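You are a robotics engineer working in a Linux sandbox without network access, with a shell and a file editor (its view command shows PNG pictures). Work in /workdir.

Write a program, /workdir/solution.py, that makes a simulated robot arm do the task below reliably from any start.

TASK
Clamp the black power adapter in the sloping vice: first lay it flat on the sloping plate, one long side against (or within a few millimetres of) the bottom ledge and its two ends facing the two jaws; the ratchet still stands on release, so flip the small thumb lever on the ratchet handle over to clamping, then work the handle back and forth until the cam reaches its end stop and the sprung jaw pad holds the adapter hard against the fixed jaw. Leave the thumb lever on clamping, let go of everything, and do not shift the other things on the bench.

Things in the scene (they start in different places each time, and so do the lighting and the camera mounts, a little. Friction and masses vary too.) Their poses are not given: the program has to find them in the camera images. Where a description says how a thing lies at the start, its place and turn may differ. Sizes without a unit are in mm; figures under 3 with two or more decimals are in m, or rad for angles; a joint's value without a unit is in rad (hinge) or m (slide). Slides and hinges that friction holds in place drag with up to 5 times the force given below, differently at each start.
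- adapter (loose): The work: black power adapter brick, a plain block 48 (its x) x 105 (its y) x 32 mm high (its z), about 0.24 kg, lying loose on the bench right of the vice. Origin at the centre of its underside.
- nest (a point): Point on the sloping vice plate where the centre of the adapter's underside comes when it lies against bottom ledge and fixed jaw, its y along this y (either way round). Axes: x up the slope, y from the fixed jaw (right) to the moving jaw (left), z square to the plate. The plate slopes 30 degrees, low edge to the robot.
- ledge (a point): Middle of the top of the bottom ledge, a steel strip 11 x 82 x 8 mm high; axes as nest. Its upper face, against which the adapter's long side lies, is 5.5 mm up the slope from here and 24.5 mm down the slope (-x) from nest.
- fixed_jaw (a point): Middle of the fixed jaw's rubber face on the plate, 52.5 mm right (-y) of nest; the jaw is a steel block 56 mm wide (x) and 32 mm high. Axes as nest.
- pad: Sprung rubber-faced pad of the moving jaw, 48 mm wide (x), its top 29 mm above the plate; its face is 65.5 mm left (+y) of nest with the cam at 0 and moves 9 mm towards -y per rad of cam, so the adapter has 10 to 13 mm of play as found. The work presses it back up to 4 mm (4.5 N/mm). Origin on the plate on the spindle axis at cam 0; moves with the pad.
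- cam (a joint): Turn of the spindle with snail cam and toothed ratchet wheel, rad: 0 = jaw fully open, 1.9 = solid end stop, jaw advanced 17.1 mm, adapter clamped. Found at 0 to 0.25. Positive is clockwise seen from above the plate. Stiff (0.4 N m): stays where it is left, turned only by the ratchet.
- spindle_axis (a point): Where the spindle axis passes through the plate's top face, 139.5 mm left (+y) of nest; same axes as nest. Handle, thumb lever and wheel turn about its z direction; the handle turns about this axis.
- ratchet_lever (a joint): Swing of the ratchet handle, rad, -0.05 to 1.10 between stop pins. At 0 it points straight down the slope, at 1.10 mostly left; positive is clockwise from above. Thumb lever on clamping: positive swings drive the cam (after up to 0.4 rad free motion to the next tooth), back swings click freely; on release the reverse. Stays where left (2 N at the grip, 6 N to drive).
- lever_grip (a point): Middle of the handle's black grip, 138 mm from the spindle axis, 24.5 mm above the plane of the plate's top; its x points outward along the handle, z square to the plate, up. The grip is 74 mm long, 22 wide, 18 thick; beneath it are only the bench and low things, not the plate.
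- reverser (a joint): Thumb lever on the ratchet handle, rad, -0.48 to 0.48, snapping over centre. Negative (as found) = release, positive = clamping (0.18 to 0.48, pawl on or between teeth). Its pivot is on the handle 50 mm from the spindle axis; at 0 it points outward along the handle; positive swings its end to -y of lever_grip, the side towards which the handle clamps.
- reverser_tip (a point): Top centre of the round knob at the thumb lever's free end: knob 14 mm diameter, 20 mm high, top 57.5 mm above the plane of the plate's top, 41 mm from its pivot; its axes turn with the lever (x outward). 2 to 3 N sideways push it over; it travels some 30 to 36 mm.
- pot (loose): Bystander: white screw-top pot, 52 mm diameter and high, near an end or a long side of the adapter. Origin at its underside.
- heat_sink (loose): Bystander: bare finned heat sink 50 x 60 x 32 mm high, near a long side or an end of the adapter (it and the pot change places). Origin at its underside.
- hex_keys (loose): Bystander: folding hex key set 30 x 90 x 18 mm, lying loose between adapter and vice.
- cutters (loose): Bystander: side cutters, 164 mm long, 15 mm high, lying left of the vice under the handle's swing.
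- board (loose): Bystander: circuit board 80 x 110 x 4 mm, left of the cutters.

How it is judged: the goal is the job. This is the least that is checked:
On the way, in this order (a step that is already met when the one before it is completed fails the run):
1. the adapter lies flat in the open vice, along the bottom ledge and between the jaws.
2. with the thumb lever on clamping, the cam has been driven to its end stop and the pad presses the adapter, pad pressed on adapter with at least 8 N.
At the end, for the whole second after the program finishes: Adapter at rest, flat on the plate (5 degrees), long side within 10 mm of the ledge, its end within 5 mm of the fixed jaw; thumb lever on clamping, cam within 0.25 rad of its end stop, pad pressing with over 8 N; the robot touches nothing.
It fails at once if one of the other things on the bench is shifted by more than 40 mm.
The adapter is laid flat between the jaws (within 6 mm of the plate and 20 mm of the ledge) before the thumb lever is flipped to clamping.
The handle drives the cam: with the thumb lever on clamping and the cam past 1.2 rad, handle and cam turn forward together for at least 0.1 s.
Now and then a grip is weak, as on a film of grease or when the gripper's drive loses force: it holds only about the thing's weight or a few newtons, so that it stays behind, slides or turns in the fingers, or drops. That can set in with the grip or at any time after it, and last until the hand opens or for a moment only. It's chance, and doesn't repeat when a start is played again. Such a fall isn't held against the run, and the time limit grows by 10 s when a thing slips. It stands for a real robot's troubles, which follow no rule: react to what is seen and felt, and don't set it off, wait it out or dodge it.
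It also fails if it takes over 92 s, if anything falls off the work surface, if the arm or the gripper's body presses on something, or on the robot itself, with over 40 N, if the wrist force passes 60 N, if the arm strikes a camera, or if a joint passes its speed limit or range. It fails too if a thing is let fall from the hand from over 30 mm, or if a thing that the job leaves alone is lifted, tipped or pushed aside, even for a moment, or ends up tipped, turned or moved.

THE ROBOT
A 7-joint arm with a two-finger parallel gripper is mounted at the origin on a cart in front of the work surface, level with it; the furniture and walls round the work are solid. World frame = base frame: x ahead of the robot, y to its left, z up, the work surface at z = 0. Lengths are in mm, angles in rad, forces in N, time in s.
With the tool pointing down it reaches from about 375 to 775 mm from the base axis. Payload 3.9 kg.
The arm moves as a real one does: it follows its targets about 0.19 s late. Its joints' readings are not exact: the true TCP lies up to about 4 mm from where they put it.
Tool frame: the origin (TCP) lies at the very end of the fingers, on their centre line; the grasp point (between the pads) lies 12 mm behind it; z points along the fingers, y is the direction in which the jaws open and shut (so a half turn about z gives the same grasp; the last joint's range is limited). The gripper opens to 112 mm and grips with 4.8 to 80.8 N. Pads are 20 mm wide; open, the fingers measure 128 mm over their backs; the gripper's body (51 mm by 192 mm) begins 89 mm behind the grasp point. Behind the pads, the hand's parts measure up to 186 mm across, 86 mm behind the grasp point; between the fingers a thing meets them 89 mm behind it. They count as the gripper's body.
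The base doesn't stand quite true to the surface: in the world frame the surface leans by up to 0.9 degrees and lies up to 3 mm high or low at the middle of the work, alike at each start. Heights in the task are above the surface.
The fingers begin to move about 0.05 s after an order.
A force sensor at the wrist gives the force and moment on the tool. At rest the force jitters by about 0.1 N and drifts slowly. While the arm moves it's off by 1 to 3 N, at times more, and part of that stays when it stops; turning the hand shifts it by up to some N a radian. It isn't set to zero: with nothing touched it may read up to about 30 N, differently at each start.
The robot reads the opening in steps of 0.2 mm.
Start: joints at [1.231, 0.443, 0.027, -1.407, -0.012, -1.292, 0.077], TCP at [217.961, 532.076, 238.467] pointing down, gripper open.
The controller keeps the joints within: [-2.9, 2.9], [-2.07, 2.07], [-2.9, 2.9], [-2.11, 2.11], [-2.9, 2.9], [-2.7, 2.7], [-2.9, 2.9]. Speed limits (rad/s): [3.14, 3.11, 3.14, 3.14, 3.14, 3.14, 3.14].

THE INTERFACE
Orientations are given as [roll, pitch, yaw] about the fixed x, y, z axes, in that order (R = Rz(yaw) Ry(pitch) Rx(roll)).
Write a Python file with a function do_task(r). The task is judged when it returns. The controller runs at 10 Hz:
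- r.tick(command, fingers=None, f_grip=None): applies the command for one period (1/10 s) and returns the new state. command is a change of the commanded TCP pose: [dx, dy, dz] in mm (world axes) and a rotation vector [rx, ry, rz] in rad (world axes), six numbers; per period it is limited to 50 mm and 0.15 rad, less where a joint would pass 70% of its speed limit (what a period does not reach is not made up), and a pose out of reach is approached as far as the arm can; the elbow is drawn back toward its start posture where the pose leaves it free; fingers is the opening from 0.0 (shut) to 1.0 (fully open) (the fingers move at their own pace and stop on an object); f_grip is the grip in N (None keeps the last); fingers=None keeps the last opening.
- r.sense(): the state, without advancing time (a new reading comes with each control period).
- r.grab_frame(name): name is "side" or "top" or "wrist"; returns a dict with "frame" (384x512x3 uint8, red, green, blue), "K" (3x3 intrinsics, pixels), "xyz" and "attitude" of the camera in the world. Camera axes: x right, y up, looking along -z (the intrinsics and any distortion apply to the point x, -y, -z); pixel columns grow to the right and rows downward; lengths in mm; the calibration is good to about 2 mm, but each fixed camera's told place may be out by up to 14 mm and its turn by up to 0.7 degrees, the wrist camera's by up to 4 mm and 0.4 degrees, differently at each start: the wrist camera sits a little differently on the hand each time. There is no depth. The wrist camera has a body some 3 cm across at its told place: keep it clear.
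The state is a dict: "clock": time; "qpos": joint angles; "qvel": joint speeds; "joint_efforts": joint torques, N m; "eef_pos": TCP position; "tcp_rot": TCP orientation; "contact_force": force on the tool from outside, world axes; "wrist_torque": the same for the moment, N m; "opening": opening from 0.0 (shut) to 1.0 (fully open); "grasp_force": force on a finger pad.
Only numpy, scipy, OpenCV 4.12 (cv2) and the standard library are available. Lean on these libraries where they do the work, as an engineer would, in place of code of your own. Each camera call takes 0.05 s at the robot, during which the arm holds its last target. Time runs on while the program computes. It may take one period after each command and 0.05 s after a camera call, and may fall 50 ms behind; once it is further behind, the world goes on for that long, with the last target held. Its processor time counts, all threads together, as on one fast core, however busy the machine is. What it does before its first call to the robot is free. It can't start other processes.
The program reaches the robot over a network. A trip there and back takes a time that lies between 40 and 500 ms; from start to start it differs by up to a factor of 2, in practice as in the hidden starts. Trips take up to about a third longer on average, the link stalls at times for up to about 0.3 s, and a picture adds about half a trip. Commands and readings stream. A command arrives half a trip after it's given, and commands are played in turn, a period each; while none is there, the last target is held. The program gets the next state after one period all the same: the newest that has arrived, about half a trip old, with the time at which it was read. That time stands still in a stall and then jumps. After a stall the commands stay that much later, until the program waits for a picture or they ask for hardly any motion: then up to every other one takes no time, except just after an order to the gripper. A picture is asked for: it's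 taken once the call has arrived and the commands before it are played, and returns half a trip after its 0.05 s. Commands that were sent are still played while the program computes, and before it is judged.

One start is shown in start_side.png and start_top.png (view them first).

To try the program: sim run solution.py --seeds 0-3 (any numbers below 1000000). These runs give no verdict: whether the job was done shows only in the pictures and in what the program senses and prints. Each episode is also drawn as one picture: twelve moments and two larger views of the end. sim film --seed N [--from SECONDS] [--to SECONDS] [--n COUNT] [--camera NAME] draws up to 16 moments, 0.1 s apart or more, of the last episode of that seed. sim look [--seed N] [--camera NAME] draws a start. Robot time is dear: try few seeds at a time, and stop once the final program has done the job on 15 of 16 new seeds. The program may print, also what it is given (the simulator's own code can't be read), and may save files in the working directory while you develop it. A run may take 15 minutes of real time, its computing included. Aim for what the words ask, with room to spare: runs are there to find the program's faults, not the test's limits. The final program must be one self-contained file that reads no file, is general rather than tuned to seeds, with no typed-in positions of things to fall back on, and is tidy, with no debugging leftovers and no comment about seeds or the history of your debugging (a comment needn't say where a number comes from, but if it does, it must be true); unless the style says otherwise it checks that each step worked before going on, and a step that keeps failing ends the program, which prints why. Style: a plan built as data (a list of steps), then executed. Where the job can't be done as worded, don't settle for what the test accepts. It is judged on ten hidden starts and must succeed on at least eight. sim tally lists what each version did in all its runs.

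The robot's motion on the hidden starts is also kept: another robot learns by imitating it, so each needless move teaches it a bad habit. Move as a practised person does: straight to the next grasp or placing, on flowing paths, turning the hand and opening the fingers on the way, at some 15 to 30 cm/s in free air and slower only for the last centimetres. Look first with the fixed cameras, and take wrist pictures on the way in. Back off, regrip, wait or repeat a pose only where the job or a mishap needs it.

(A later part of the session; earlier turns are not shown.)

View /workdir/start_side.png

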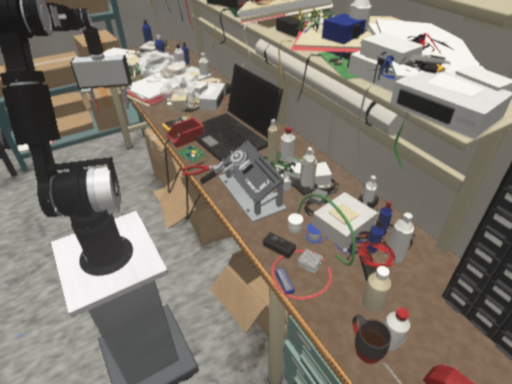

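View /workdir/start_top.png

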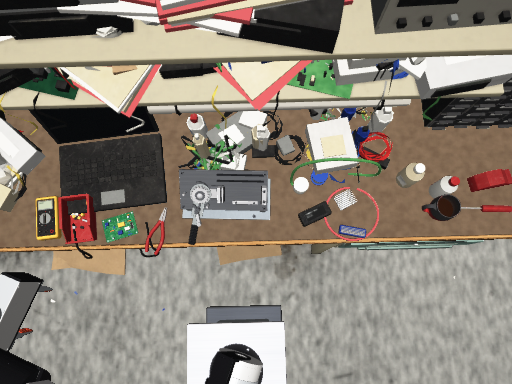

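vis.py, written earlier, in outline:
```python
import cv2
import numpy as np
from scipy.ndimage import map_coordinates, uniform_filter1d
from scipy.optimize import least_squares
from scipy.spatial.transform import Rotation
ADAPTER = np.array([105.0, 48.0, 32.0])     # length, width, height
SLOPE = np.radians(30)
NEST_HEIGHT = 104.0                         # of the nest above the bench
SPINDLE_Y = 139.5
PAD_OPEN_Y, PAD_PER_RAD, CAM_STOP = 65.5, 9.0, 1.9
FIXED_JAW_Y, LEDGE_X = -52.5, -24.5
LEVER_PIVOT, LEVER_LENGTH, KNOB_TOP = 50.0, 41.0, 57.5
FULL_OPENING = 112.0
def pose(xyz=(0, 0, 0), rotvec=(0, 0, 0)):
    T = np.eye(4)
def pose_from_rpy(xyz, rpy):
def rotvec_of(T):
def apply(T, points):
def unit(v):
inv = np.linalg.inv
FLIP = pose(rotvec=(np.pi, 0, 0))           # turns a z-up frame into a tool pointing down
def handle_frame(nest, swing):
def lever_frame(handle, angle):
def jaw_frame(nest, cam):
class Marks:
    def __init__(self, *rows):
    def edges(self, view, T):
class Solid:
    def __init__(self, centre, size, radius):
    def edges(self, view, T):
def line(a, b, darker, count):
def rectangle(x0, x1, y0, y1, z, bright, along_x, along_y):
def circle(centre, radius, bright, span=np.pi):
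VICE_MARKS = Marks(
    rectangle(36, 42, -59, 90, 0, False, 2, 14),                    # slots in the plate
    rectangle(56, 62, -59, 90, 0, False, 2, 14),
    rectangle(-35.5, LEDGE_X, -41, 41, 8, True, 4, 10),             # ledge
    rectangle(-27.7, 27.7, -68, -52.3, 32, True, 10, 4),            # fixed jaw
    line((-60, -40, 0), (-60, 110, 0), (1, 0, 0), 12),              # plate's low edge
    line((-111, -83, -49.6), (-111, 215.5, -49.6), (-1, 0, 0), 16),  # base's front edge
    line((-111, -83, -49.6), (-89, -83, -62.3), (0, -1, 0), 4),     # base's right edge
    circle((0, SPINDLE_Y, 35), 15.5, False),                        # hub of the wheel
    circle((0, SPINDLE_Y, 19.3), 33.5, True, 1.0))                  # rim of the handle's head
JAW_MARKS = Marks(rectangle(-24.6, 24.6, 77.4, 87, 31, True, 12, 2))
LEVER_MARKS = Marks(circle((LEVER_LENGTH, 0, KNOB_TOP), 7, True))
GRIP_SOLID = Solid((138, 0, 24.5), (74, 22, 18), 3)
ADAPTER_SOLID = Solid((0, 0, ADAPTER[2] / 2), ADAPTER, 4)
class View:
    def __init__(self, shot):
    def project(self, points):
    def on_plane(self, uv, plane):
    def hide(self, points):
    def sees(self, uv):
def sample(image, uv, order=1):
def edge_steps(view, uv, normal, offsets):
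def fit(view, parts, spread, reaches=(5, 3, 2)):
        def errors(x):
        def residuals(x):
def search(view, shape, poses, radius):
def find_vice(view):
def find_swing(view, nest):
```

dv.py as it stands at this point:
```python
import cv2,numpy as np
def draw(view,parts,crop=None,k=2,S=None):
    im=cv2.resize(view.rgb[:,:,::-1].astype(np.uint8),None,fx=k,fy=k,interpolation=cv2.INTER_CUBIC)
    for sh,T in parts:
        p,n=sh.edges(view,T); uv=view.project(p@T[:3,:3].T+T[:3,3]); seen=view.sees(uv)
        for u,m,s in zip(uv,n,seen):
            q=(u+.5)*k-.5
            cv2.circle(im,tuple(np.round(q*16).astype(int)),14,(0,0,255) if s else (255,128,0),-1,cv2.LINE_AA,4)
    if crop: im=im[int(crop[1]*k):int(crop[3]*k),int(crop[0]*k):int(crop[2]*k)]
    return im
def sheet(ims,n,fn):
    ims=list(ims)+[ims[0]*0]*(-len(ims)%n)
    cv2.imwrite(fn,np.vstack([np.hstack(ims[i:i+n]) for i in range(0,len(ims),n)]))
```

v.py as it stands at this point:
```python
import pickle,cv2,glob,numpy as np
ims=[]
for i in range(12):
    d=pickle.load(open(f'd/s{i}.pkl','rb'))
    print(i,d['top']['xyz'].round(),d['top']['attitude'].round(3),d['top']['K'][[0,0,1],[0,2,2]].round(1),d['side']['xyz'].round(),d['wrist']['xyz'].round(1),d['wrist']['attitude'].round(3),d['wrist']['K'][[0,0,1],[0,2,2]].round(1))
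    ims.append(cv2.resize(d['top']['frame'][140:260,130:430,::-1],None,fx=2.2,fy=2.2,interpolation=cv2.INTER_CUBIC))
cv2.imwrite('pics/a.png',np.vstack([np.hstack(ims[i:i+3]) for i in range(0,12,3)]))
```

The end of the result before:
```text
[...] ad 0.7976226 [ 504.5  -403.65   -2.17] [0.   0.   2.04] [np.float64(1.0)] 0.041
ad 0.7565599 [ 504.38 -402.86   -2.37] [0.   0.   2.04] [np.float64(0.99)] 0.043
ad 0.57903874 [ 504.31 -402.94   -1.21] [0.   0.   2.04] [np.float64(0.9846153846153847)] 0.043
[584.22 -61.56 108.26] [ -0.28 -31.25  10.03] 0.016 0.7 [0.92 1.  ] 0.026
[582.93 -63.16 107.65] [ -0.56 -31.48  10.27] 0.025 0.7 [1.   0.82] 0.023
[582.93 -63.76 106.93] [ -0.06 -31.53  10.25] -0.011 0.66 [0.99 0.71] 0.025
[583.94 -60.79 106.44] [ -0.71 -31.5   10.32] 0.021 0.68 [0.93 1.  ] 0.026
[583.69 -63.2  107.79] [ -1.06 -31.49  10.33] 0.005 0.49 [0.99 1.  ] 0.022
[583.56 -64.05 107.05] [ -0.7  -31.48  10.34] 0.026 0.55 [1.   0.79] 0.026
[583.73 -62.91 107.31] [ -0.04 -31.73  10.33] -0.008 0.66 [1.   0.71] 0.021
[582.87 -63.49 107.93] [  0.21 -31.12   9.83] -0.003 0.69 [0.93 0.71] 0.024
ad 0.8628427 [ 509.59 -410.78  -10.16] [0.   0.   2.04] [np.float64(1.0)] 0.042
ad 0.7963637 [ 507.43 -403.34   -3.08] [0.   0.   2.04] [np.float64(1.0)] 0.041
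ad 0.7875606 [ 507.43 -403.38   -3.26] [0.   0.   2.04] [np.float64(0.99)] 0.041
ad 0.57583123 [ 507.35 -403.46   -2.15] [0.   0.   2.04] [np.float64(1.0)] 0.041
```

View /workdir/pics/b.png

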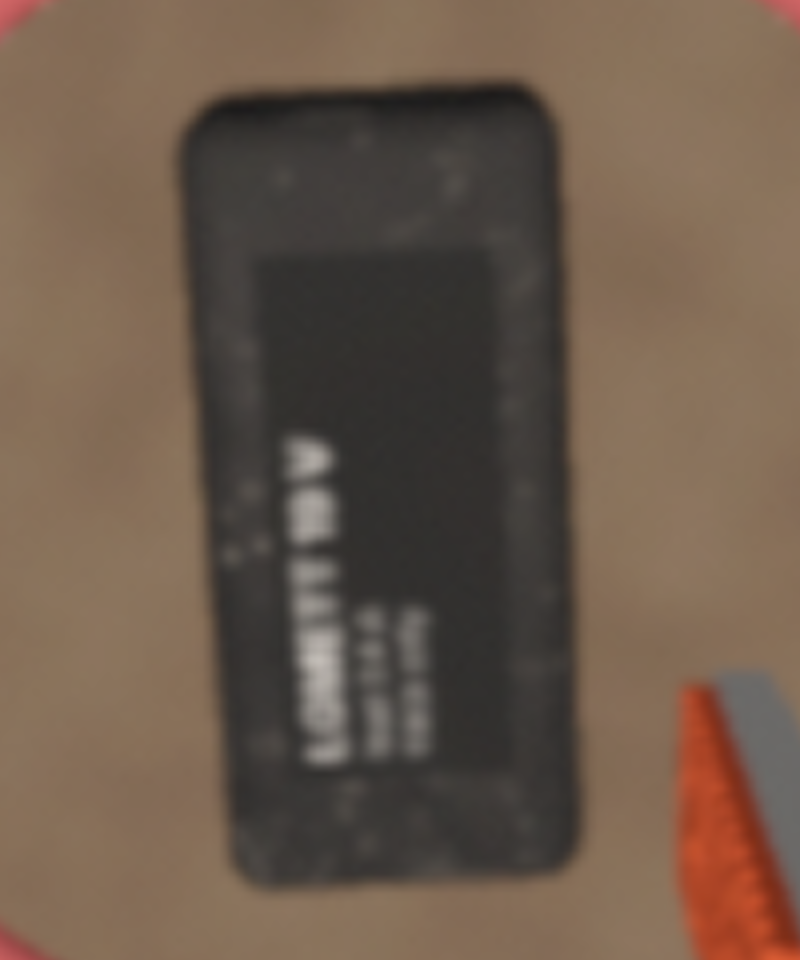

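```bash
cd /workdir; sed -i 's/ADAPTER, 4)/ADAPTER, 6)/' vis.py; cat > rec.py <<'E'
import pickle,numpy as np
class Rec:
    def __init__(s,r): s.r=r; s.ticks=[]; s.shots=[]; s.notes=[]
    def sense(s): return s.r.sense()
    def tick(s,c,fingers=None,f_grip=None):
        st=s.r.tick(c,fingers,f_grip); s.ticks.append((np.array(c),fingers,f_grip,st)); return st
    def grab_frame(s,n):
        f=s.r.grab_frame(n); s.shots.append((n,len(s.ticks),f,s.r.sense())); return f
E
cat > exp1.py <<'E'
import sys; sys.path.insert(0,'/workdir')
from vis import *; from rec import Rec; import pickle
np.set_printoptions(precision=2,suppress=True,linewidth=200)
def lean(a): return pose(rotvec=(0,-a,0))
def smooth(knots,dur,blend=.4):
    t=np.r_[0,np.cumsum(dur)];dt=.01;tt=np.arange(-blend,t[-1]+blend+.2,dt)
    y=np.column_stack([np.interp(tt,t,c) for c in np.array(knots,float).reshape(len(t),-1).T])
    for w in (.6,.4): y=uniform_filter1d(y,int(blend*w/dt)|1,axis=0,mode='nearest')
    at=np.arange(-blend/2+.1,t[-1]+blend/2+.0999,.1)
    return np.column_stack([np.interp(at,tt,c) for c in y.T])
class Arm:
    def __init__(s,r):
        s.r=r;s.s=r.sense();s.T=pose_from_rpy(s.s['eef_pos'],s.s['tcp_rot']);s.log=[];s.tag=''
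    def tick(s,T,op=None,f=None):
        s.s=s.r.tick(np.r_[T[:3,3]-s.T[:3,3],rotvec_of(T@inv(s.T))],None if op is None else op/112,f);s.T=T;s.log.append((s.tag,T,s.s))
    def move(s,*legs,op=None,f=None,stop=None,blend=.5):
        T0=s.T;K=[np.r_[T0[:3,3],0,0,0]];D=[];last=T0
        for T,v in legs:
            K.append(np.r_[T[:3,3],rotvec_of(T@inv(T0))]);D.append(max(np.linalg.norm(K[-1][:3]-K[-2][:3])/v,np.linalg.norm(K[-1][3:]-K[-2][3:])/1.0,.01))
        for k in smooth(K,D,blend):
            T=pose(rotvec=k[3:])@T0;T[:3,3]=k[:3];s.tick(T,op,f)
            if stop and stop(): return False
        return True
    def wait(s,n,op=None,f=None):
        for i in range(n): s.tick(s.T,op,f)
def do_task(r):
    r=Rec(r);a=Arm(r);info={}
    try: run(r,a,info)
    finally: pickle.dump((a.log,r.shots,info),open('d/e1.pkl','wb'))
def run(r,a,info):
    top=View(r.grab_frame('top'));v=View(r.grab_frame('wrist'));mount=inv(a.T)@v.camera;E,_=find_mount_error(v,a.T)
    def look():
        v=View(r.grab_frame('wrist'));tool=v.camera@inv(mount);v.camera=v.camera@E;hide_hand(v,tool,a.s['opening']*112);return v,tool
    nest,_,_=find_vice(top);sw=find_swing(top,nest)
    c,A=find_block(top,pose((nest[0,3]-30,nest[1,3]-370,32)),(200,300),ADAPTER[:2]);A=A@pose((0,0,-32))
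    if A[0,0]-A[1,0]<0:A=A@pose(rotvec=(0,0,np.pi))
    G=pose((-2,0,15))@FLIP@lean(.25)
    a.tag='go';pre=pose((0,0,80))@A@G
    via=pose(rotvec=rotvec_of(pre@inv(a.T))*.55)@a.T;via[:3,3]=(450,0,230)
    a.move((via,300),(pre,300),op=72,blend=.8)
    v,tool=look();c,B=find_block(v,A@pose((0,0,32)),(100,100),ADAPTER[:2],2.5);B=B@pose((0,0,-32))
    if B[:3,0]@A[:3,0]<0:B=B@pose(rotvec=(0,0,np.pi))
    x,m=fit(v,lambda x:[(ADAPTER_SOLID,B@pose(x[:3],(0,0,x[3])))],[5,5,5,.05],(6,3,2));B=B@pose(x[:3],(0,0,x[3]));print('adapter',A[:3,3],B[:3,3],m)
    nest[:2,3]+=(B-A)[:2,3]
    a.tag='down';a.move((pose((0,0,25))@B@G,150),(B@G,60));a.wait(2);a.tag='close';a.wait(5,0,25)
    tool=pose_from_rpy(a.s['eef_pos'],a.s['tcp_rot']);H=inv(tool)@B;print('H',H[:3,3],inv(G)[:3,3]);H=inv(G)
    P=lambda x,y,z:nest@pose((x,y,z),(0,0,-np.pi/2))@inv(H)
    a.tag='carry';a.move((pose((0,0,75))@B@G,200),(P(0,-150,65),250),(P(4,6,55),200),blend=.6)
    v,tool=look();info['H']=H;info['tool']=tool
    parts=lambda x:[(ADAPTER_SOLID,tool@H@pose((x[0],x[1],x[2]),(0,x[3],0)))]
    x,m=fit(v,parts,[4,.7,3,.03],(6,3,2));print('in hand',x,m);H=inv(tool)@parts(x)[0][1]
    v.hide(apply(tool@H,ADAPTER_SOLID.points*1.05));sc,N0=search(v,VICE_MARKS,[nest],35)
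    x,m=fit(v,lambda x:[(VICE_MARKS,N0@pose(x[:3],x[3:6]))],[8,8,8,.02,.02,.03],(6,3,2));print('vice',nest[:3,3],sc,m);nest=N0@pose(x[:3],x[3:6]);print(nest[:3,3]);info['nest1']=nest
    a.tag='lower';a.move((P(4,6,20),100),(P(4,6,5),40));a.wait(4)
    f0=a.s['contact_force'];a.tag='touch';a.move((P(4,6,-6),5),stop=lambda:(a.s['contact_force']-f0)@nest[:3,2]>6,blend=.1);a.wait(8)
    z=(inv(nest)@a.T@H)[2,3];a.tag='ledge';a.move((P(4,6,z+2),10));a.wait(4);f0=a.s['contact_force']
    a.move((P(-6,6,z+2),5),stop=lambda:(a.s['contact_force']-f0)@nest[:3,0]>8,blend=.1);a.wait(8)
    a.tag='open';a.wait(3,66)
    Hd=lambda sw,x,y,z,l=.62:handle_frame(nest,sw)@pose((x,y,z),(0,0,np.pi))@FLIP@lean(l)
    a.tag='away';a.move((a.T@pose((0,0,-55)),150),(Hd(sw,80,0,105,.3),200))
    v,tool=look();N0=nest
    def parts(x):
        N=N0@pose(x[:3],x[3:6]);h=handle_frame(N,sw+x[7]);return [(VICE_MARKS,N),(JAW_MARKS,jaw_frame(N,.12+x[6])),(GRIP_SOLID,h)]
    x,m=fit(v,parts,[3,3,3,.02,.02,.02,.2,.04],(6,3,2));nest=parts(x)[0][1];sw+=x[7];print('vice2',x,m,sw);info['nest']=nest;info['sw']=sw;info['cam']=.12+x[6]
    a.tag='lever';a.move((Hd(sw,92,8,75),150),(Hd(sw,92,8,46),80),op=50);a.wait(2);look()
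    a.tag='flip';a.move((Hd(sw,92,-34,46),40));a.wait(3);look()
    a.tag='tohandle';a.move((Hd(sw,92,-25,48),80),(Hd(sw,130,-15,50),120),(Hd(sw,152,0,45),120),(Hd(sw,152,0,20),60));a.wait(2);a.tag='grip';a.wait(4,0,15);look()
    def swing(s0,s1,w,lim=38):
        f0=info['f0']
        for k in smooth([s0,s1],[abs(s1-s0)/w])[:,0]:
            a.tick(Hd(k,152,0,20))
            if np.linalg.norm(a.s['contact_force']-f0)>lim or a.s['opening']*112>32: a.wait(5);return k,True
        a.wait(3);return s1,False
    info['f0']=a.s['contact_force']
    for i in range(4):
        a.tag='fwd%d'%i;sw,hit=swing(sw,1.04,.3 if i<2 else .15,25);look()
        if hit:break
        a.tag='back%d'%i;sw,hit=swing(sw,.2,.6);look()
    a.tag='end';swing(sw,sw-.1,.3,100);a.wait(3,50);a.move((Hd(sw,152,0,60),100),(Hd(sw,100,0,120,.3),200));look()
E
sim run exp1.py --seeds 0; cat > show1.py <<'E'
from vis import *; from dv import *; import pickle,sys
np.set_printoptions(precision=1,suppress=True,linewidth=200)
log,shots,info=pickle.load(open('d/e1.pkl','rb'))
sheet([s[2]['frame'][:290,:,::-1] for s in shots[2:]],3,'pics/a.png')
N=info['nest1'];H=info['H']
for tag,T,s in log:
    M=pose_from_rpy(s['eef_pos'],s['tcp_rot'])
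    if tag in('down','close'): print(tag,round(s['clock'],1),T[:3,3],M[:3,3],s['contact_force'],round(s['opening']*112,1),round(s['grasp_force'],1))
    if tag in('lower','touch','ledge','open'): print(tag,round(s['clock'],1),(inv(N)@T@H)[:3,3],(inv(N)@M@H)[:3,3],N[:3,:3].T@s['contact_force'],round(s['opening']*112,1),round(s['grasp_force'],1))
E
python3 show1.py
```

View /workdir/pics/a.png

```text
seed 0: ran (35.62 s, 0.24 s of it while the program computed)
  peaks (forces smoothed over 0.04 s; joint_speed as a share of its limit): {'wrist_N': 29.94, 'joint_speed': 0.35}
  printed:
    adapter [ 505.43 -401.87    0.  ] [ 507.96 -403.88    0.02] [np.float64(1.0)]
    H [ 6.33 -0.08 11.94] [ 5.65 -0.   14.04]
    in hand [ 1.68 -0.    3.31 -0.  ] [np.float64(0.9574468085106383)]
    vice [593.46 -69.88 104.  ] 0.37883496284484863 [np.float64(0.987012987012987)]
    [583.74 -64.9  107.48]
    vice2 [ 2.45  2.33  1.36 -0.02 -0.    0.   -0.1  -0.01] [np.float64(1.0), np.float64(0.7777777777777778), np.float64(0.65)] 0.9590002703631763
seed 0 drawn, picture: /workdir/pics/film_14_0.png
1 run
down 4.9 [ 504.6 -400.1   94.5] [ 505.  -399.2   96.7] [  4.6   2.4 -11.8] 72.0 0.0
down 5.0 [ 504.8 -400.2   91.5] [ 504.8 -399.6   96.2] [  4.2   2.3 -12. ] 72.0 0.0
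down 5.1 [ 505.1 -400.5   84. ] [ 505.  -399.6   95.3] [  3.7   2.1 -12.1] 72.0 0.0
down 5.2 [ 505.6 -400.9   72. ] [ 505.9 -400.1   93. ] [  4.7   1.7 -11.4] 72.0 0.0
down 5.3 [ 506.2 -401.4   58.2] [ 506.4 -400.7   86.9] [  4.4   2.2 -11.6] 72.0 0.0
down 5.4 [ 506.7 -401.8   45.9] [ 506.4 -401.    78.2] [  4.    2.7 -12.3] 72.0 0.0
down 5.5 [ 507.  -402.    36.3] [ 506.5 -401.1   64.1] [  4.3   1.9 -11. ] 72.0 0.0
down 5.6 [ 507.  -402.1   29.2] [ 506.7 -401.2   50.5] [  3.7   2.7 -12.1] 72.0 0.0
down 5.7 [ 507.1 -402.1   23.4] [ 506.8 -401.4   40.2] [  5.2   1.9 -11.1] 72.0 0.0
down 5.8 [ 507.1 -402.1   18.8] [ 507.  -401.6   32.4] [  4.8   2.  -12.3] 72.0 0.0
down 5.9 [ 507.1 -402.1   16.1] [ 507.1 -401.7   26.7] [  5.    2.2 -11.3] 72.0 0.0
down 6.0 [ 507.1 -402.1   15.2] [ 507.1 -401.8   21.5] [  4.6   2.5 -11.9] 72.0 0.0
down 6.1 [ 507.1 -402.1   15. ] [ 507.2 -401.8   18.4] [  4.2   2.3 -12.2] 72.0 0.0
down 6.2 [ 507.1 -402.1   15. ] [ 507.2 -401.8   16.7] [  4.4   1.9 -12. ] 72.0 0.0
down 6.3 [ 507.1 -402.1   15. ] [ 507.  -401.6   15.4] [  4.4   2.2 -11.6] 72.0 0.0
close 6.4 [ 507.1 -402.1   15. ] [ 506.7 -401.4   14.1] [  4.4   2.3 -11.8] 72.0 0.0
close 6.5 [ 507.1 -402.1   15. ] [ 506.4 -401.2   13.2] [  4.3   2.  -11.9] 65.1 0.0
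close 6.6 [ 507.1 -402.1   15. ] [ 506.1 -400.9   12.1] [  4.4   2.5 -11.8] 52.3 0.0
close 6.7 [ 507.1 -402.1   15. ] [ 506.1 -400.9   12.1] [  4.6   2.3 -14.2] 47.8 24.9
close 6.8 [ 507.1 -402.1   15. ] [ 506.5 -401.1   13.2] [  4.4   2.4 -14.3] 47.8 24.9
lower 9.7 [11.3  0.5 46.9] [13.   2.1 47.3] [ -3.8   1.  -14.3] 47.8 24.9
lower 9.8 [10.9  1.  45. ] [12.5  1.5 47.3] [ -3.6   0.6 -14.1] 47.8 24.9
lower 9.9 [ 9.7  2.1 40.2] [12.5  1.  47.4] [ -3.5   0.9 -14. ] 47.8 24.9
lower 10.0 [ 7.9  3.9 32.8] [13.2  1.  47.1] [ -4.1   0.9 -14.2] 47.8 24.9
lower 10.1 [ 6.1  5.7 24.5] [13.5  1.8 44.2] [ -2.7   0.9 -14.3] 47.8 24.9
lower 10.2 [ 4.7  7.  17.3] [10.9  3.4 37.3] [ -4.2   1.3 -13.8] 47.8 24.9
lower 10.3 [ 4.1  7.6 11.9] [ 8.7  5.6 29.9] [ -3.6   0.6 -14.2] 47.8 24.9
lower 10.4 [4.  7.7 7.7] [ 6.9  7.3 21.9] [ -3.3   1.5 -14. ] 47.8 24.9
lower 10.5 [4.  7.7 4.6] [ 5.8  8.  16. ] [ -3.4   0.9 -14.2] 47.8 24.9
lower 10.6 [4.  7.7 2.6] [ 4.8  8.2 10.9] [ -3.3   0.5 -14.4] 47.8 24.9
lower 10.7 [4.  7.7 1.8] [3.6 8.3 6.8] [ -3.    0.9 -13.7] 47.8 24.9
lower 10.8 [4.  7.7 1.7] [2.5 8.1 4.3] [ -3.7   0.7 -14.1] 47.8 24.9
lower 10.9 [4.  7.7 1.7] [2.  8.1 3. ] [ -3.3   1.  -14.4] 47.8 24.9
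lower 11.0 [4.  7.7 1.7] [2.2 8.  2.5] [ -3.7   1.2 -14.5] 47.8 24.9
lower 11.1 [4.  7.7 1.7] [3.8 8.1 2.2] [ -4.    0.6 -14.2] 47.8 24.9
lower 11.2 [4.  7.7 1.7] [4.4 8.3 2.1] [ -3.8   1.3 -14.5] 47.8 24.9
touch 11.3 [4.  7.7 1.4] [4.5 7.8 2.1] [ -4.    0.9 -14.2] 47.8 24.9
touch 11.4 [4.  7.7 0.9] [4.7 7.6 2. ] [ -4.    0.8 -14.3] 47.8 24.9
touch 11.5 [4.  7.7 0.4] [4.7 7.7 1.8] [ -3.9   1.1 -14.5] 47.8 24.9
touch 11.6 [ 4.   7.7 -0.1] [4.7 7.7 1.4] [ -3.9   1.1 -14.2] 47.8 24.9
touch 11.7 [ 4.   7.7 -0.6] [4.7 7.8 1. ] [ -3.7   1.  -14.3] 47.8 24.9
touch 11.8 [ 4.   7.7 -1.1] [4.6 7.9 0.5] [ -3.6   0.9 -14.4] 47.8 24.9
touch 11.9 [ 4.   7.7 -1.6] [4.6 8.  0. ] [ -3.2   1.  -14.3] 47.8 24.9
touch 12.0 [ 4.   7.7 -2.1] [ 4.5  8.1 -0.4] [ -3.5   0.8 -14.6] 47.8 24.9
touch 12.1 [ 4.   7.7 -2.6] [ 4.5  8.3 -0.9] [ -3.2   1.  -14.5] 47.8 24.9
touch 12.2 [ 4.   7.7 -3.1] [ 4.4  8.4 -1.4] [ -3.5   1.1 -14.3] 47.8 24.9
touch 12.3 [ 4.   7.7 -3.6] [ 4.3  8.5 -1.8] [ -3.5   1.3 -14.4] 47.8 24.9
touch 12.4 [ 4.   7.7 -4.1] [ 4.4  8.3 -2.4] [ -3.8   1.4 -14.2] 47.8 24.9
touch 12.5 [ 4.   7.7 -4.6] [ 4.5  8.2 -2.8] [ -3.2   1.3 -14.3] 47.8 24.9
touch 12.6 [ 4.   7.7 -5.1] [ 4.5  8.1 -3.4] [ -3.3   1.4 -14.3] 47.8 24.9
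touch 12.7 [ 4.   7.7 -5.6] [ 4.5  8.  -3.9] [ -3.3   1.1 -14.2] 47.8 24.9
touch 12.8 [ 4.   7.7 -6.1] [ 4.5  8.1 -4.3] [ -3.1   2.1 -11.1] 47.8 24.9
touch 12.9 [ 4.   7.7 -6.6] [ 4.5  8.2 -4.4] [-3.6  3.  -0.5] 47.8 24.8
touch 13.0 [ 4.   7.7 -6.6] [ 4.5  8.2 -4.5] [-4.   3.5  8.1] 47.8 24.8
touch 13.1 [ 4.   7.7 -6.6] [ 4.6  8.1 -4.7] [-4.   3.2  8.7] 47.8 24.8
touch 13.2 [ 4.   7.7 -6.6] [ 4.7  8.  -4.7] [-3.7  3.4  9.2] 47.8 24.8
touch 13.3 [ 4.   7.7 -6.6] [ 4.7  8.  -4.8] [-4.   3.6 10.4] 47.8 24.8
touch 13.4 [ 4.   7.7 -6.6] [ 4.7  8.  -4.8] [-4.3  4.  11.3] 47.8 24.8
touch 13.5 [ 4.   7.7 -6.6] [ 4.7  8.  -4.8] [-4.2  4.1 11.2] 47.8 24.8
touch 13.6 [ 4.   7.7 -6.6] [ 4.7  8.  -4.8] [-4.4  4.3 11.8] 47.8 24.8
touch 13.7 [ 4.   7.7 -6.6] [ 4.8  7.9 -4.9] [-4.3  4.2 11.6] 47.8 24.9
ledge 13.8 [ 4.   7.7 -6.5] [ 4.8  8.  -4.9] [-4.6  4.6 12.1] 47.8 24.9
ledge 13.9 [ 4.   7.7 -6.3] [ 4.8  7.9 -4.9] [-4.5  4.8 12.1] 47.8 24.9
ledge 14.0 [ 4.   7.7 -5.9] [ 4.8  7.9 -4.9] [-4.4  4.9 11.6] 47.8 24.9
ledge 14.1 [ 4.   7.7 -5.3] [ 4.8  7.9 -4.9] [-4.1  4.9 10.6] 47.8 24.9
ledge 14.2 [ 4.   7.7 -4.8] [ 4.8  7.9 -4.9] [-3.5  4.8  7.2] 47.8 24.9
ledge 14.3 [ 4.   7.7 -4.6] [ 4.8  7.9 -4.9] [-3.   4.9  4.4] 47.8 24.9
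ledge 14.4 [ 4.   7.7 -4.6] [ 4.8  7.8 -4.8] [-2.6  4.5  1.6] 47.8 24.9
ledge 14.5 [ 4.   7.7 -4.6] [ 4.8  7.7 -4.8] [-2.3  4.2 -0.4] 47.8 24.9
ledge 14.6 [ 4.   7.7 -4.6] [ 4.7  7.5 -4.8] [-2.6  3.5 -2.8] 47.8 24.9
ledge 14.7 [ 4.   7.7 -4.6] [ 4.7  7.4 -4.8] [-2.7  3.2 -4.4] 47.8 24.9
ledge 14.8 [ 4.   7.7 -4.6] [ 4.7  7.3 -4.8] [-2.8  3.  -6.1] 47.8 24.9
ledge 14.9 [ 3.8  7.7 -4.6] [ 4.7  7.2 -4.8] [-3.1  2.4 -7.8] 47.8 24.9
ledge 15.0 [ 3.3  7.7 -4.6] [ 4.7  7.  -4.8] [-3.2  2.3 -8.9] 47.8 24.9
ledge 15.1 [ 2.8  7.7 -4.6] [ 4.6  6.9 -4.7] [ -3.2   1.5 -12.5] 47.8 24.9
ledge 15.2 [ 2.3  7.7 -4.6] [ 4.6  6.9 -4.7] [ -3.5   0.9 -13.5] 47.8 24.9
ledge 15.3 [ 1.8  7.7 -4.6] [ 4.7  7.2 -4.6] [ -3.5   0.9 -13.7] 47.8 24.9
ledge 15.4 [ 1.3  7.7 -4.6] [ 4.8  7.3 -4.6] [ -3.4   0.8 -13.6] 47.8 24.9
ledge 15.5 [ 0.8  7.7 -4.6] [ 4.9  7.4 -4.5] [ -3.1   0.4 -13.6] 47.8 24.9
ledge 15.6 [ 0.3  7.7 -4.6] [ 3.8  8.  -4.6] [ -2.9   0.8 -12.9] 47.8 24.9
ledge 15.7 [-0.2  7.7 -4.6] [ 2.5  8.7 -4.7] [ -2.2   1.1 -11.4] 47.8 24.9
ledge 15.8 [-0.7  7.7 -4.6] [ 1.5  9.2 -4.7] [-2.5  0.9 -9.4] 47.8 24.9
ledge 15.9 [-1.2  7.7 -4.6] [ 1.   9.5 -4.8] [-2.2  1.1 -7. ] 47.8 24.9
ledge 16.0 [-1.7  7.7 -4.6] [ 0.3  9.8 -4.8] [-1.8  1.4 -5.8] 47.8 24.9
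ledge 16.1 [-2.2  7.7 -4.6] [-0.2  9.8 -4.8] [-1.5  1.3 -5.8] 47.8 24.9
ledge 16.2 [-2.7  7.7 -4.6] [-0.7 10.  -4.8] [-1.9  0.9 -5.1] 47.8 24.9
ledge 16.3 [-3.2  7.7 -4.6] [-1.1 10.1 -4.8] [-1.6  0.7 -4.2] 47.8 24.9
ledge 16.4 [-3.7  7.7 -4.6] [-1.2 10.1 -4.8] [ 0.6  1.3 -5.4] 47.8 24.9
ledge 16.5 [-4.2  7.7 -4.6] [-1.2 10.1 -4.7] [ 2.4  1.1 -5.9] 47.8 24.9
ledge 16.6 [-4.7  7.7 -4.6] [-1.2 10.2 -4.7] [ 3.7  0.7 -6.5] 47.8 24.9
ledge 16.7 [-5.2  7.7 -4.6] [-1.2 10.1 -4.7] [ 5.2  0.5 -6.6] 47.8 24.9
ledge 16.8 [-5.7  7.7 -4.6] [-1.2 10.2 -4.7] [ 6.6  0.1 -7.2] 47.8 24.9
ledge 16.9 [-5.7  7.7 -4.6] [-1.2 10.1 -4.7] [ 8.1 -0.4 -7.4] 47.8 24.9
ledge 17.0 [-5.7  7.7 -4.6] [-1.2 10.2 -4.7] [ 9.2 -0.2 -4.5] 47.8 24.9
ledge 17.1 [-5.7  7.7 -4.6] [-1.2 10.2 -4.7] [ 9.4 -0.6 -2.9] 47.8 24.9
ledge 17.2 [-5.7  7.7 -4.6] [-1.2 10.1 -4.7] [10.1  0.8 -5.3] 47.8 24.9
ledge 17.3 [-5.7  7.7 -4.6] [-1.2 10.1 -4.7] [ 9.9  1.4 -6. ] 47.8 24.9
ledge 17.4 [-5.7  7.7 -4.6] [-1.2 10.1 -4.6] [10.   1.9 -6.9] 47.8 24.9
ledge 17.5 [-5.7  7.7 -4.6] [-1.2 10.1 -4.6] [10.1  2.6 -7.5] 47.8 24.9
ledge 17.6 [-5.7  7.7 -4.6] [-1.2 10.1 -4.6] [10.1  3.1 -8.3] 47.8 24.9
open 17.7 [-5.7  7.7 -4.6] [-1.2 10.1 -4.6] [10.   3.5 -8.6] 47.8 24.9
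open 17.8 [-5.7  7.7 -4.6] [-2.7 10.1 -4.7] [ -2.1   1.1 -12.2] 51.4 0.2
open 17.9 [-5.7  7.7 -4.6] [-5.1  9.8 -4.6] [ -2.5   1.4 -12.5] 61.3 0.0
```

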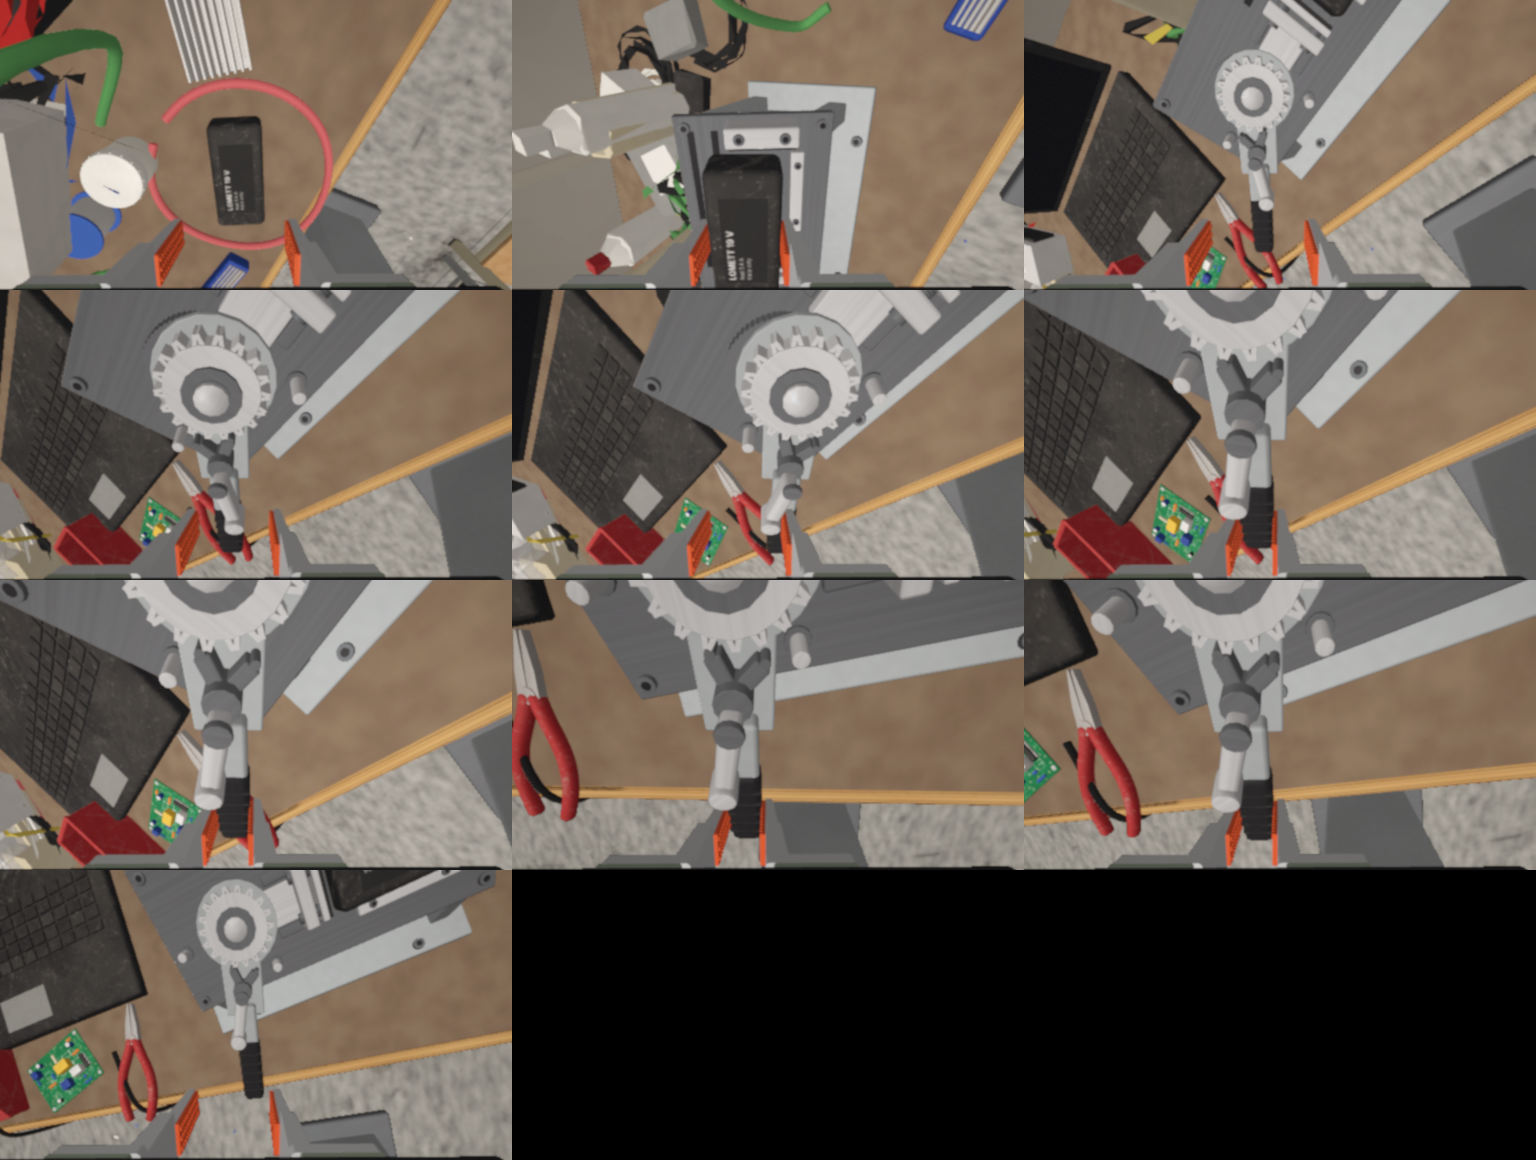

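```bash
cd /workdir; cat > show2.py <<'E'
from vis import *; from dv import *; import pickle,sys
np.set_printoptions(precision=1,suppress=True,linewidth=200)
log,shots,info=pickle.load(open('d/e1.pkl','rb'))
N=info['nest'];f0=info['f0']
def pol(T):
    p=(inv(handle_frame(N,0))@T)[:3,3];return -np.arctan2(p[1],p[0]),np.hypot(*p[:2]),p[2]
for tag,T,s in log:
    M=pose_from_rpy(s['eef_pos'],s['tcp_rot'])
    if tag[:3] in('fli','gri','fwd','bac','end'):
        th=pol(M)[0];h=handle_frame(N,th)
        print(tag,'%.1f  %.3f %.0f %.0f | %.3f %.1f %.1f'%(s['clock'],*pol(T),*pol(M)),h[:3,:3].T@(s['contact_force']-f0),round(s['opening']*112,1),round(s['grasp_force'],1))
E
python3 show2.py
```

```text
flip 21.7  0.874 92 46 | 0.879 92.3 46.8 [ 0.1  0.5 -0.5] 50.0 0.0
flip 21.8  0.882 92 46 | 0.879 92.3 46.7 [ 0.1  0.2 -0.5] 50.0 0.0
flip 21.9  0.904 92 46 | 0.883 92.3 46.6 [-0.1  0.2 -0.2] 50.0 0.0
flip 22.0  0.939 92 46 | 0.891 92.1 46.5 [0.3 0.3 0.1] 50.0 0.0
flip 22.1  0.981 92 46 | 0.909 91.3 46.3 [-0.3  0.5  0.2] 50.0 0.0
flip 22.1  1.024 92 46 | 0.921 90.7 46.2 [ 0.3  0.6 -0.6] 50.0 0.0
flip 22.1  1.067 93 46 | 0.921 90.7 46.2 [ 0.3  0.6 -0.6] 50.0 0.0
flip 22.4  1.110 93 46 | 1.008 89.3 45.5 [-0.1  0.  -0.5] 50.0 0.0
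flip 22.5  1.152 94 46 | 1.027 90.6 45.8 [-0.   0.5 -0.1] 50.0 0.0
flip 22.6  1.194 95 46 | 1.058 91.5 46.1 [0.1 1.  0.4] 50.0 0.0
flip 22.7  1.234 96 46 | 1.091 92.5 46.2 [ 0.6  2.6 -2.2] 50.0 1.1
flip 22.8  1.270 97 46 | 1.127 93.6 46.4 [ 1.3  2.  -0.8] 50.0 0.7
flip 22.9  1.296 97 46 | 1.182 94.2 46.3 [0.1 0.2 0.4] 50.0 0.1
flip 23.0  1.309 98 46 | 1.225 94.9 46.3 [0.2 0.6 0.2] 50.0 0.0
flip 23.1  1.313 98 46 | 1.241 95.5 46.3 [-1.9  5.8 -2.2] 50.0 2.4
flip 23.2  1.313 98 46 | 1.254 95.9 46.2 [-2.7  9.9 -2.6] 50.2 4.3
flip 23.3  1.313 98 46 | 1.269 96.4 46.1 [-3.2 10.6 -3.1] 50.2 4.8
flip 23.4  1.313 98 46 | 1.276 96.7 46.0 [-4.1 11.  -3.1] 50.2 4.9
flip 23.5  1.313 98 46 | 1.280 97.0 46.0 [-5.4 10.6 -2.7] 50.2 4.8
grip 25.6  0.959 152 20 | 0.956 155.7 22.5 [ 0.2  0.3 -0.4] 50.0 0.0
grip 25.8  0.959 152 20 | 0.960 154.3 21.3 [-0.1 -0.1  0.2] 44.0 0.0
grip 25.8  0.959 152 20 | 0.961 154.0 21.1 [0. 0. 0.] 41.4 0.0
grip 25.8  0.959 152 20 | 0.961 154.0 21.1 [0. 0. 0.] 41.4 0.0
fwd0 26.3  0.961 152 20 | 0.966 153.3 20.8 [ 4.7 -2.2  3.2] 22.0 14.9
fwd0 26.4  0.970 152 20 | 0.966 153.3 20.8 [ 4.7 -2.4  3.1] 22.0 14.9
fwd0 26.5  0.990 152 20 | 0.967 153.3 20.8 [6.7 1.6 1.5] 22.0 14.9
fwd0 26.6  1.016 152 20 | 0.971 153.3 20.9 [ 8.4  5.1 -1.7] 22.0 15.0
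fwd0 26.7  1.033 152 20 | 0.987 153.2 20.9 [ 9.1  5.2 -7.7] 22.0 15.0
fwd0 26.8  1.039 152 20 | 1.011 153.2 20.9 [ 9.   6.8 -7.1] 22.0 15.1
fwd0 26.9  1.040 152 20 | 1.031 153.2 20.8 [10.2  7.2 -6.6] 22.0 15.1
fwd0 26.9  1.040 152 20 | 1.036 153.2 20.8 [10.3  7.1 -6.9] 22.0 15.1
fwd0 26.9  1.040 152 20 | 1.036 153.2 20.8 [10.3  7.1 -6.9] 22.0 15.1
fwd0 27.2  1.040 152 20 | 1.045 153.2 20.8 [ 8.6  6.7 -4.8] 22.0 15.1
back0 27.4  1.037 152 20 | 1.046 153.2 20.8 [ 8.6  6.4 -4.7] 22.0 15.1
back0 27.5  1.018 152 20 | 1.046 153.2 20.8 [ 8.7  6.3 -4.7] 22.0 15.1
back0 27.6  0.977 152 20 | 1.046 153.2 20.8 [ 8.7  6.4 -4.7] 22.0 15.1
back0 27.7  0.920 152 20 | 1.036 153.1 20.8 [18.1 -1.3 -3.8] 22.0 15.1
back0 27.8  0.860 152 20 | 1.003 153.2 20.7 [ 5.2 -1.6  7.5] 22.0 15.1
back0 27.9  0.800 152 20 | 0.953 153.3 20.8 [ 5.5 -1.4  5.3] 22.0 15.0
back0 28.0  0.740 152 20 | 0.907 153.4 20.9 [ 5.  -2.4  8. ] 22.0 15.0
back0 28.1  0.680 152 20 | 0.839 153.4 21.0 [ 4.9 -3.1 10.3] 22.0 15.0
back0 28.2  0.620 152 20 | 0.780 153.5 21.1 [ 4.9 -2.6 11.8] 22.0 15.0
back0 28.3  0.560 152 20 | 0.725 153.6 21.2 [ 4.7 -3.  12.7] 22.0 15.0
back0 28.4  0.500 152 20 | 0.664 153.7 21.2 [ 4.4 -2.5 14.7] 22.0 15.0
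back0 28.4  0.440 152 20 | 0.664 153.7 21.2 [ 4.4 -2.5 14.7] 22.0 15.0
back0 28.4  0.380 152 20 | 0.664 153.7 21.2 [ 4.4 -2.5 14.7] 22.0 15.0
back0 28.7  0.320 152 20 | 0.529 153.8 21.3 [ 3.6 -2.7 14.8] 22.0 15.0
back0 28.8  0.263 152 20 | 0.516 153.8 21.4 [ 4.5 -2.6 13.9] 22.0 15.0
back0 28.9  0.222 152 20 | 0.478 153.9 21.4 [ 5.4 -3.4 13. ] 22.0 15.0
back0 29.0  0.203 152 20 | 0.438 153.9 21.4 [ 6.5 -3.4 13.7] 22.0 15.0
back0 29.1  0.200 152 20 | 0.384 154.0 21.5 [ 9.9 -3.3 12.6] 22.0 15.0
back0 29.2  0.200 152 20 | 0.321 154.0 21.5 [13.  -1.2 12. ] 22.0 15.1
back0 29.3  0.200 152 20 | 0.273 154.1 21.5 [11.5 -1.9 10.2] 22.0 15.0
back0 29.4  0.200 152 20 | 0.247 154.1 21.5 [12.1 -2.2  9.2] 22.0 15.0
fwd1 29.9  0.202 152 20 | 0.217 154.2 21.6 [10.3 -3.5  6.1] 22.0 15.0
fwd1 30.0  0.211 152 20 | 0.217 154.2 21.6 [ 9.7 -3.6  5.8] 22.0 15.0
fwd1 30.1  0.232 152 20 | 0.216 154.2 21.6 [ 9.8 -3.6  5.8] 22.0 15.0
fwd1 30.1  0.260 152 20 | 0.216 154.2 21.6 [ 9.8 -1.9  5.5] 22.0 15.0
fwd1 30.1  0.290 152 20 | 0.216 154.2 21.6 [ 9.8 -1.9  5.5] 22.0 15.0
fwd1 30.4  0.320 152 20 | 0.243 154.3 21.4 [-4.6  2.5 20.8] 22.0 15.0
fwd1 30.5  0.350 152 20 | 0.252 154.2 21.3 [-4.8  1.7 23.6] 22.0 15.0
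fwd1 30.6  0.380 152 20 | 0.265 154.2 21.2 [-4.3  1.7 22.8] 22.0 15.0
fwd1 30.7  0.410 152 20 | 0.288 154.2 20.9 [-5.5  2.1 26.7] 22.0 15.0
fwd1 30.8  0.410 152 20 | 0.313 154.2 20.6 [-5.8  0.7 26.3] 22.0 15.0
fwd1 30.9  0.410 152 20 | 0.343 154.2 20.3 [-6.7  1.3 26.4] 22.0 15.0
fwd1 31.0  0.410 152 20 | 0.369 154.1 20.0 [-7.3  1.1 26.4] 22.0 15.0
fwd1 31.1  0.410 152 20 | 0.382 154.2 19.9 [-7.5  1.3 26. ] 22.0 15.0
fwd1 31.2  0.410 152 20 | 0.389 154.2 19.8 [-8.1  1.  27.5] 22.0 15.0
end 31.4  0.408 152 20 | 0.392 154.2 19.8 [-8.5  1.2 28.2] 22.0 15.0
end 31.5  0.399 152 20 | 0.392 154.2 19.8 [-8.5  1.1 28.2] 22.0 15.0
end 31.6  0.378 152 20 | 0.392 154.2 19.8 [-8.5  1.2 28.2] 22.0 15.0
end 31.7  0.351 152 20 | 0.392 154.1 19.8 [-6.9 -6.2 28.3] 22.0 15.0
end 31.8  0.326 152 20 | 0.382 154.1 19.9 [-0.9 -6.  24. ] 22.0 15.0
end 31.8  0.313 152 20 | 0.382 154.1 19.9 [-0.9 -6.  24. ] 22.0 15.0
end 32.0  0.310 152 20 | 0.355 154.0 19.9 [ 7.9 -2.3 10.4] 22.0 15.0
end 32.1  0.310 152 20 | 0.348 153.9 20.0 [11.6 -2.3  5. ] 22.0 15.1
end 32.2  0.310 152 20 | 0.342 153.9 20.0 [15.3 -2.2  0.5] 22.0 15.1
end 32.3  0.310 152 20 | 0.336 153.9 20.1 [15.4 -1.8 -4.4] 22.0 15.1
end 32.4  0.310 152 20 | 0.333 153.8 20.1 [16.1 -2.1 -7.2] 22.0 15.1
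end 32.5  0.310 152 20 | 0.332 153.8 20.1 [16.3 -2.2 -8.3] 22.0 15.1
end 32.6  0.310 152 20 | 0.326 151.9 19.2 [ 0.8 -0.3 -1.1] 25.3 0.0
end 32.7  0.310 152 20 | 0.314 151.2 19.2 [ 0.4 -0.8  0. ] 36.5 0.0
end 32.8  0.311 152 20 | 0.312 151.2 19.3 [ 0.2 -0.9  0.1] 47.4 0.0
end 32.9  0.316 152 22 | 0.313 151.3 19.4 [ 0.2 -0.8  0.2] 49.7 0.0
end 33.0  0.327 152 27 | 0.314 151.4 19.5 [ 0.2 -1.1  0.1] 50.0 0.0
end 33.1  0.346 152 34 | 0.315 151.1 19.7 [ 0.2 -1.2 -0.8] 50.0 0.0
end 33.2  0.368 152 43 | 0.318 149.9 22.5 [-0.7 -0.8 -0.9] 50.0 0.0
end 33.3  0.388 150 54 | 0.334 150.7 28.2 [-0.5 -0.8 -1. ] 50.0 0.0
end 33.4  0.402 145 65 | 0.357 150.8 36.9 [-0.1 -0.9  0.3] 50.0 0.0
end 33.5  0.408 135 79 | 0.373 149.5 46.3 [ 0.1 -0.5  0.2] 50.0 0.0
end 33.6  0.410 123 93 | 0.386 146.8 57.2 [-0.9 -1.1 -1.3] 50.0 0.0
end 33.7  0.410 112 106 | 0.397 141.5 69.8 [ 0.5 -0.6 -0.6] 50.0 0.0
end 33.8  0.410 104 115 | 0.410 134.0 80.8 [-2.3 -1.  -0.4] 50.0 0.0
end 33.9  0.410 101 119 | 0.415 121.5 96.5 [-1.3 -0.4  0.5] 50.0 0.0
end 34.0  0.410 100 120 | 0.416 112.9 107.2 [-0.8 -0.2  2.2] 50.0 0.0
end 34.1  0.410 100 120 | 0.415 106.3 115.8 [-0.2 -0.1  1.2] 50.0 0.0
```

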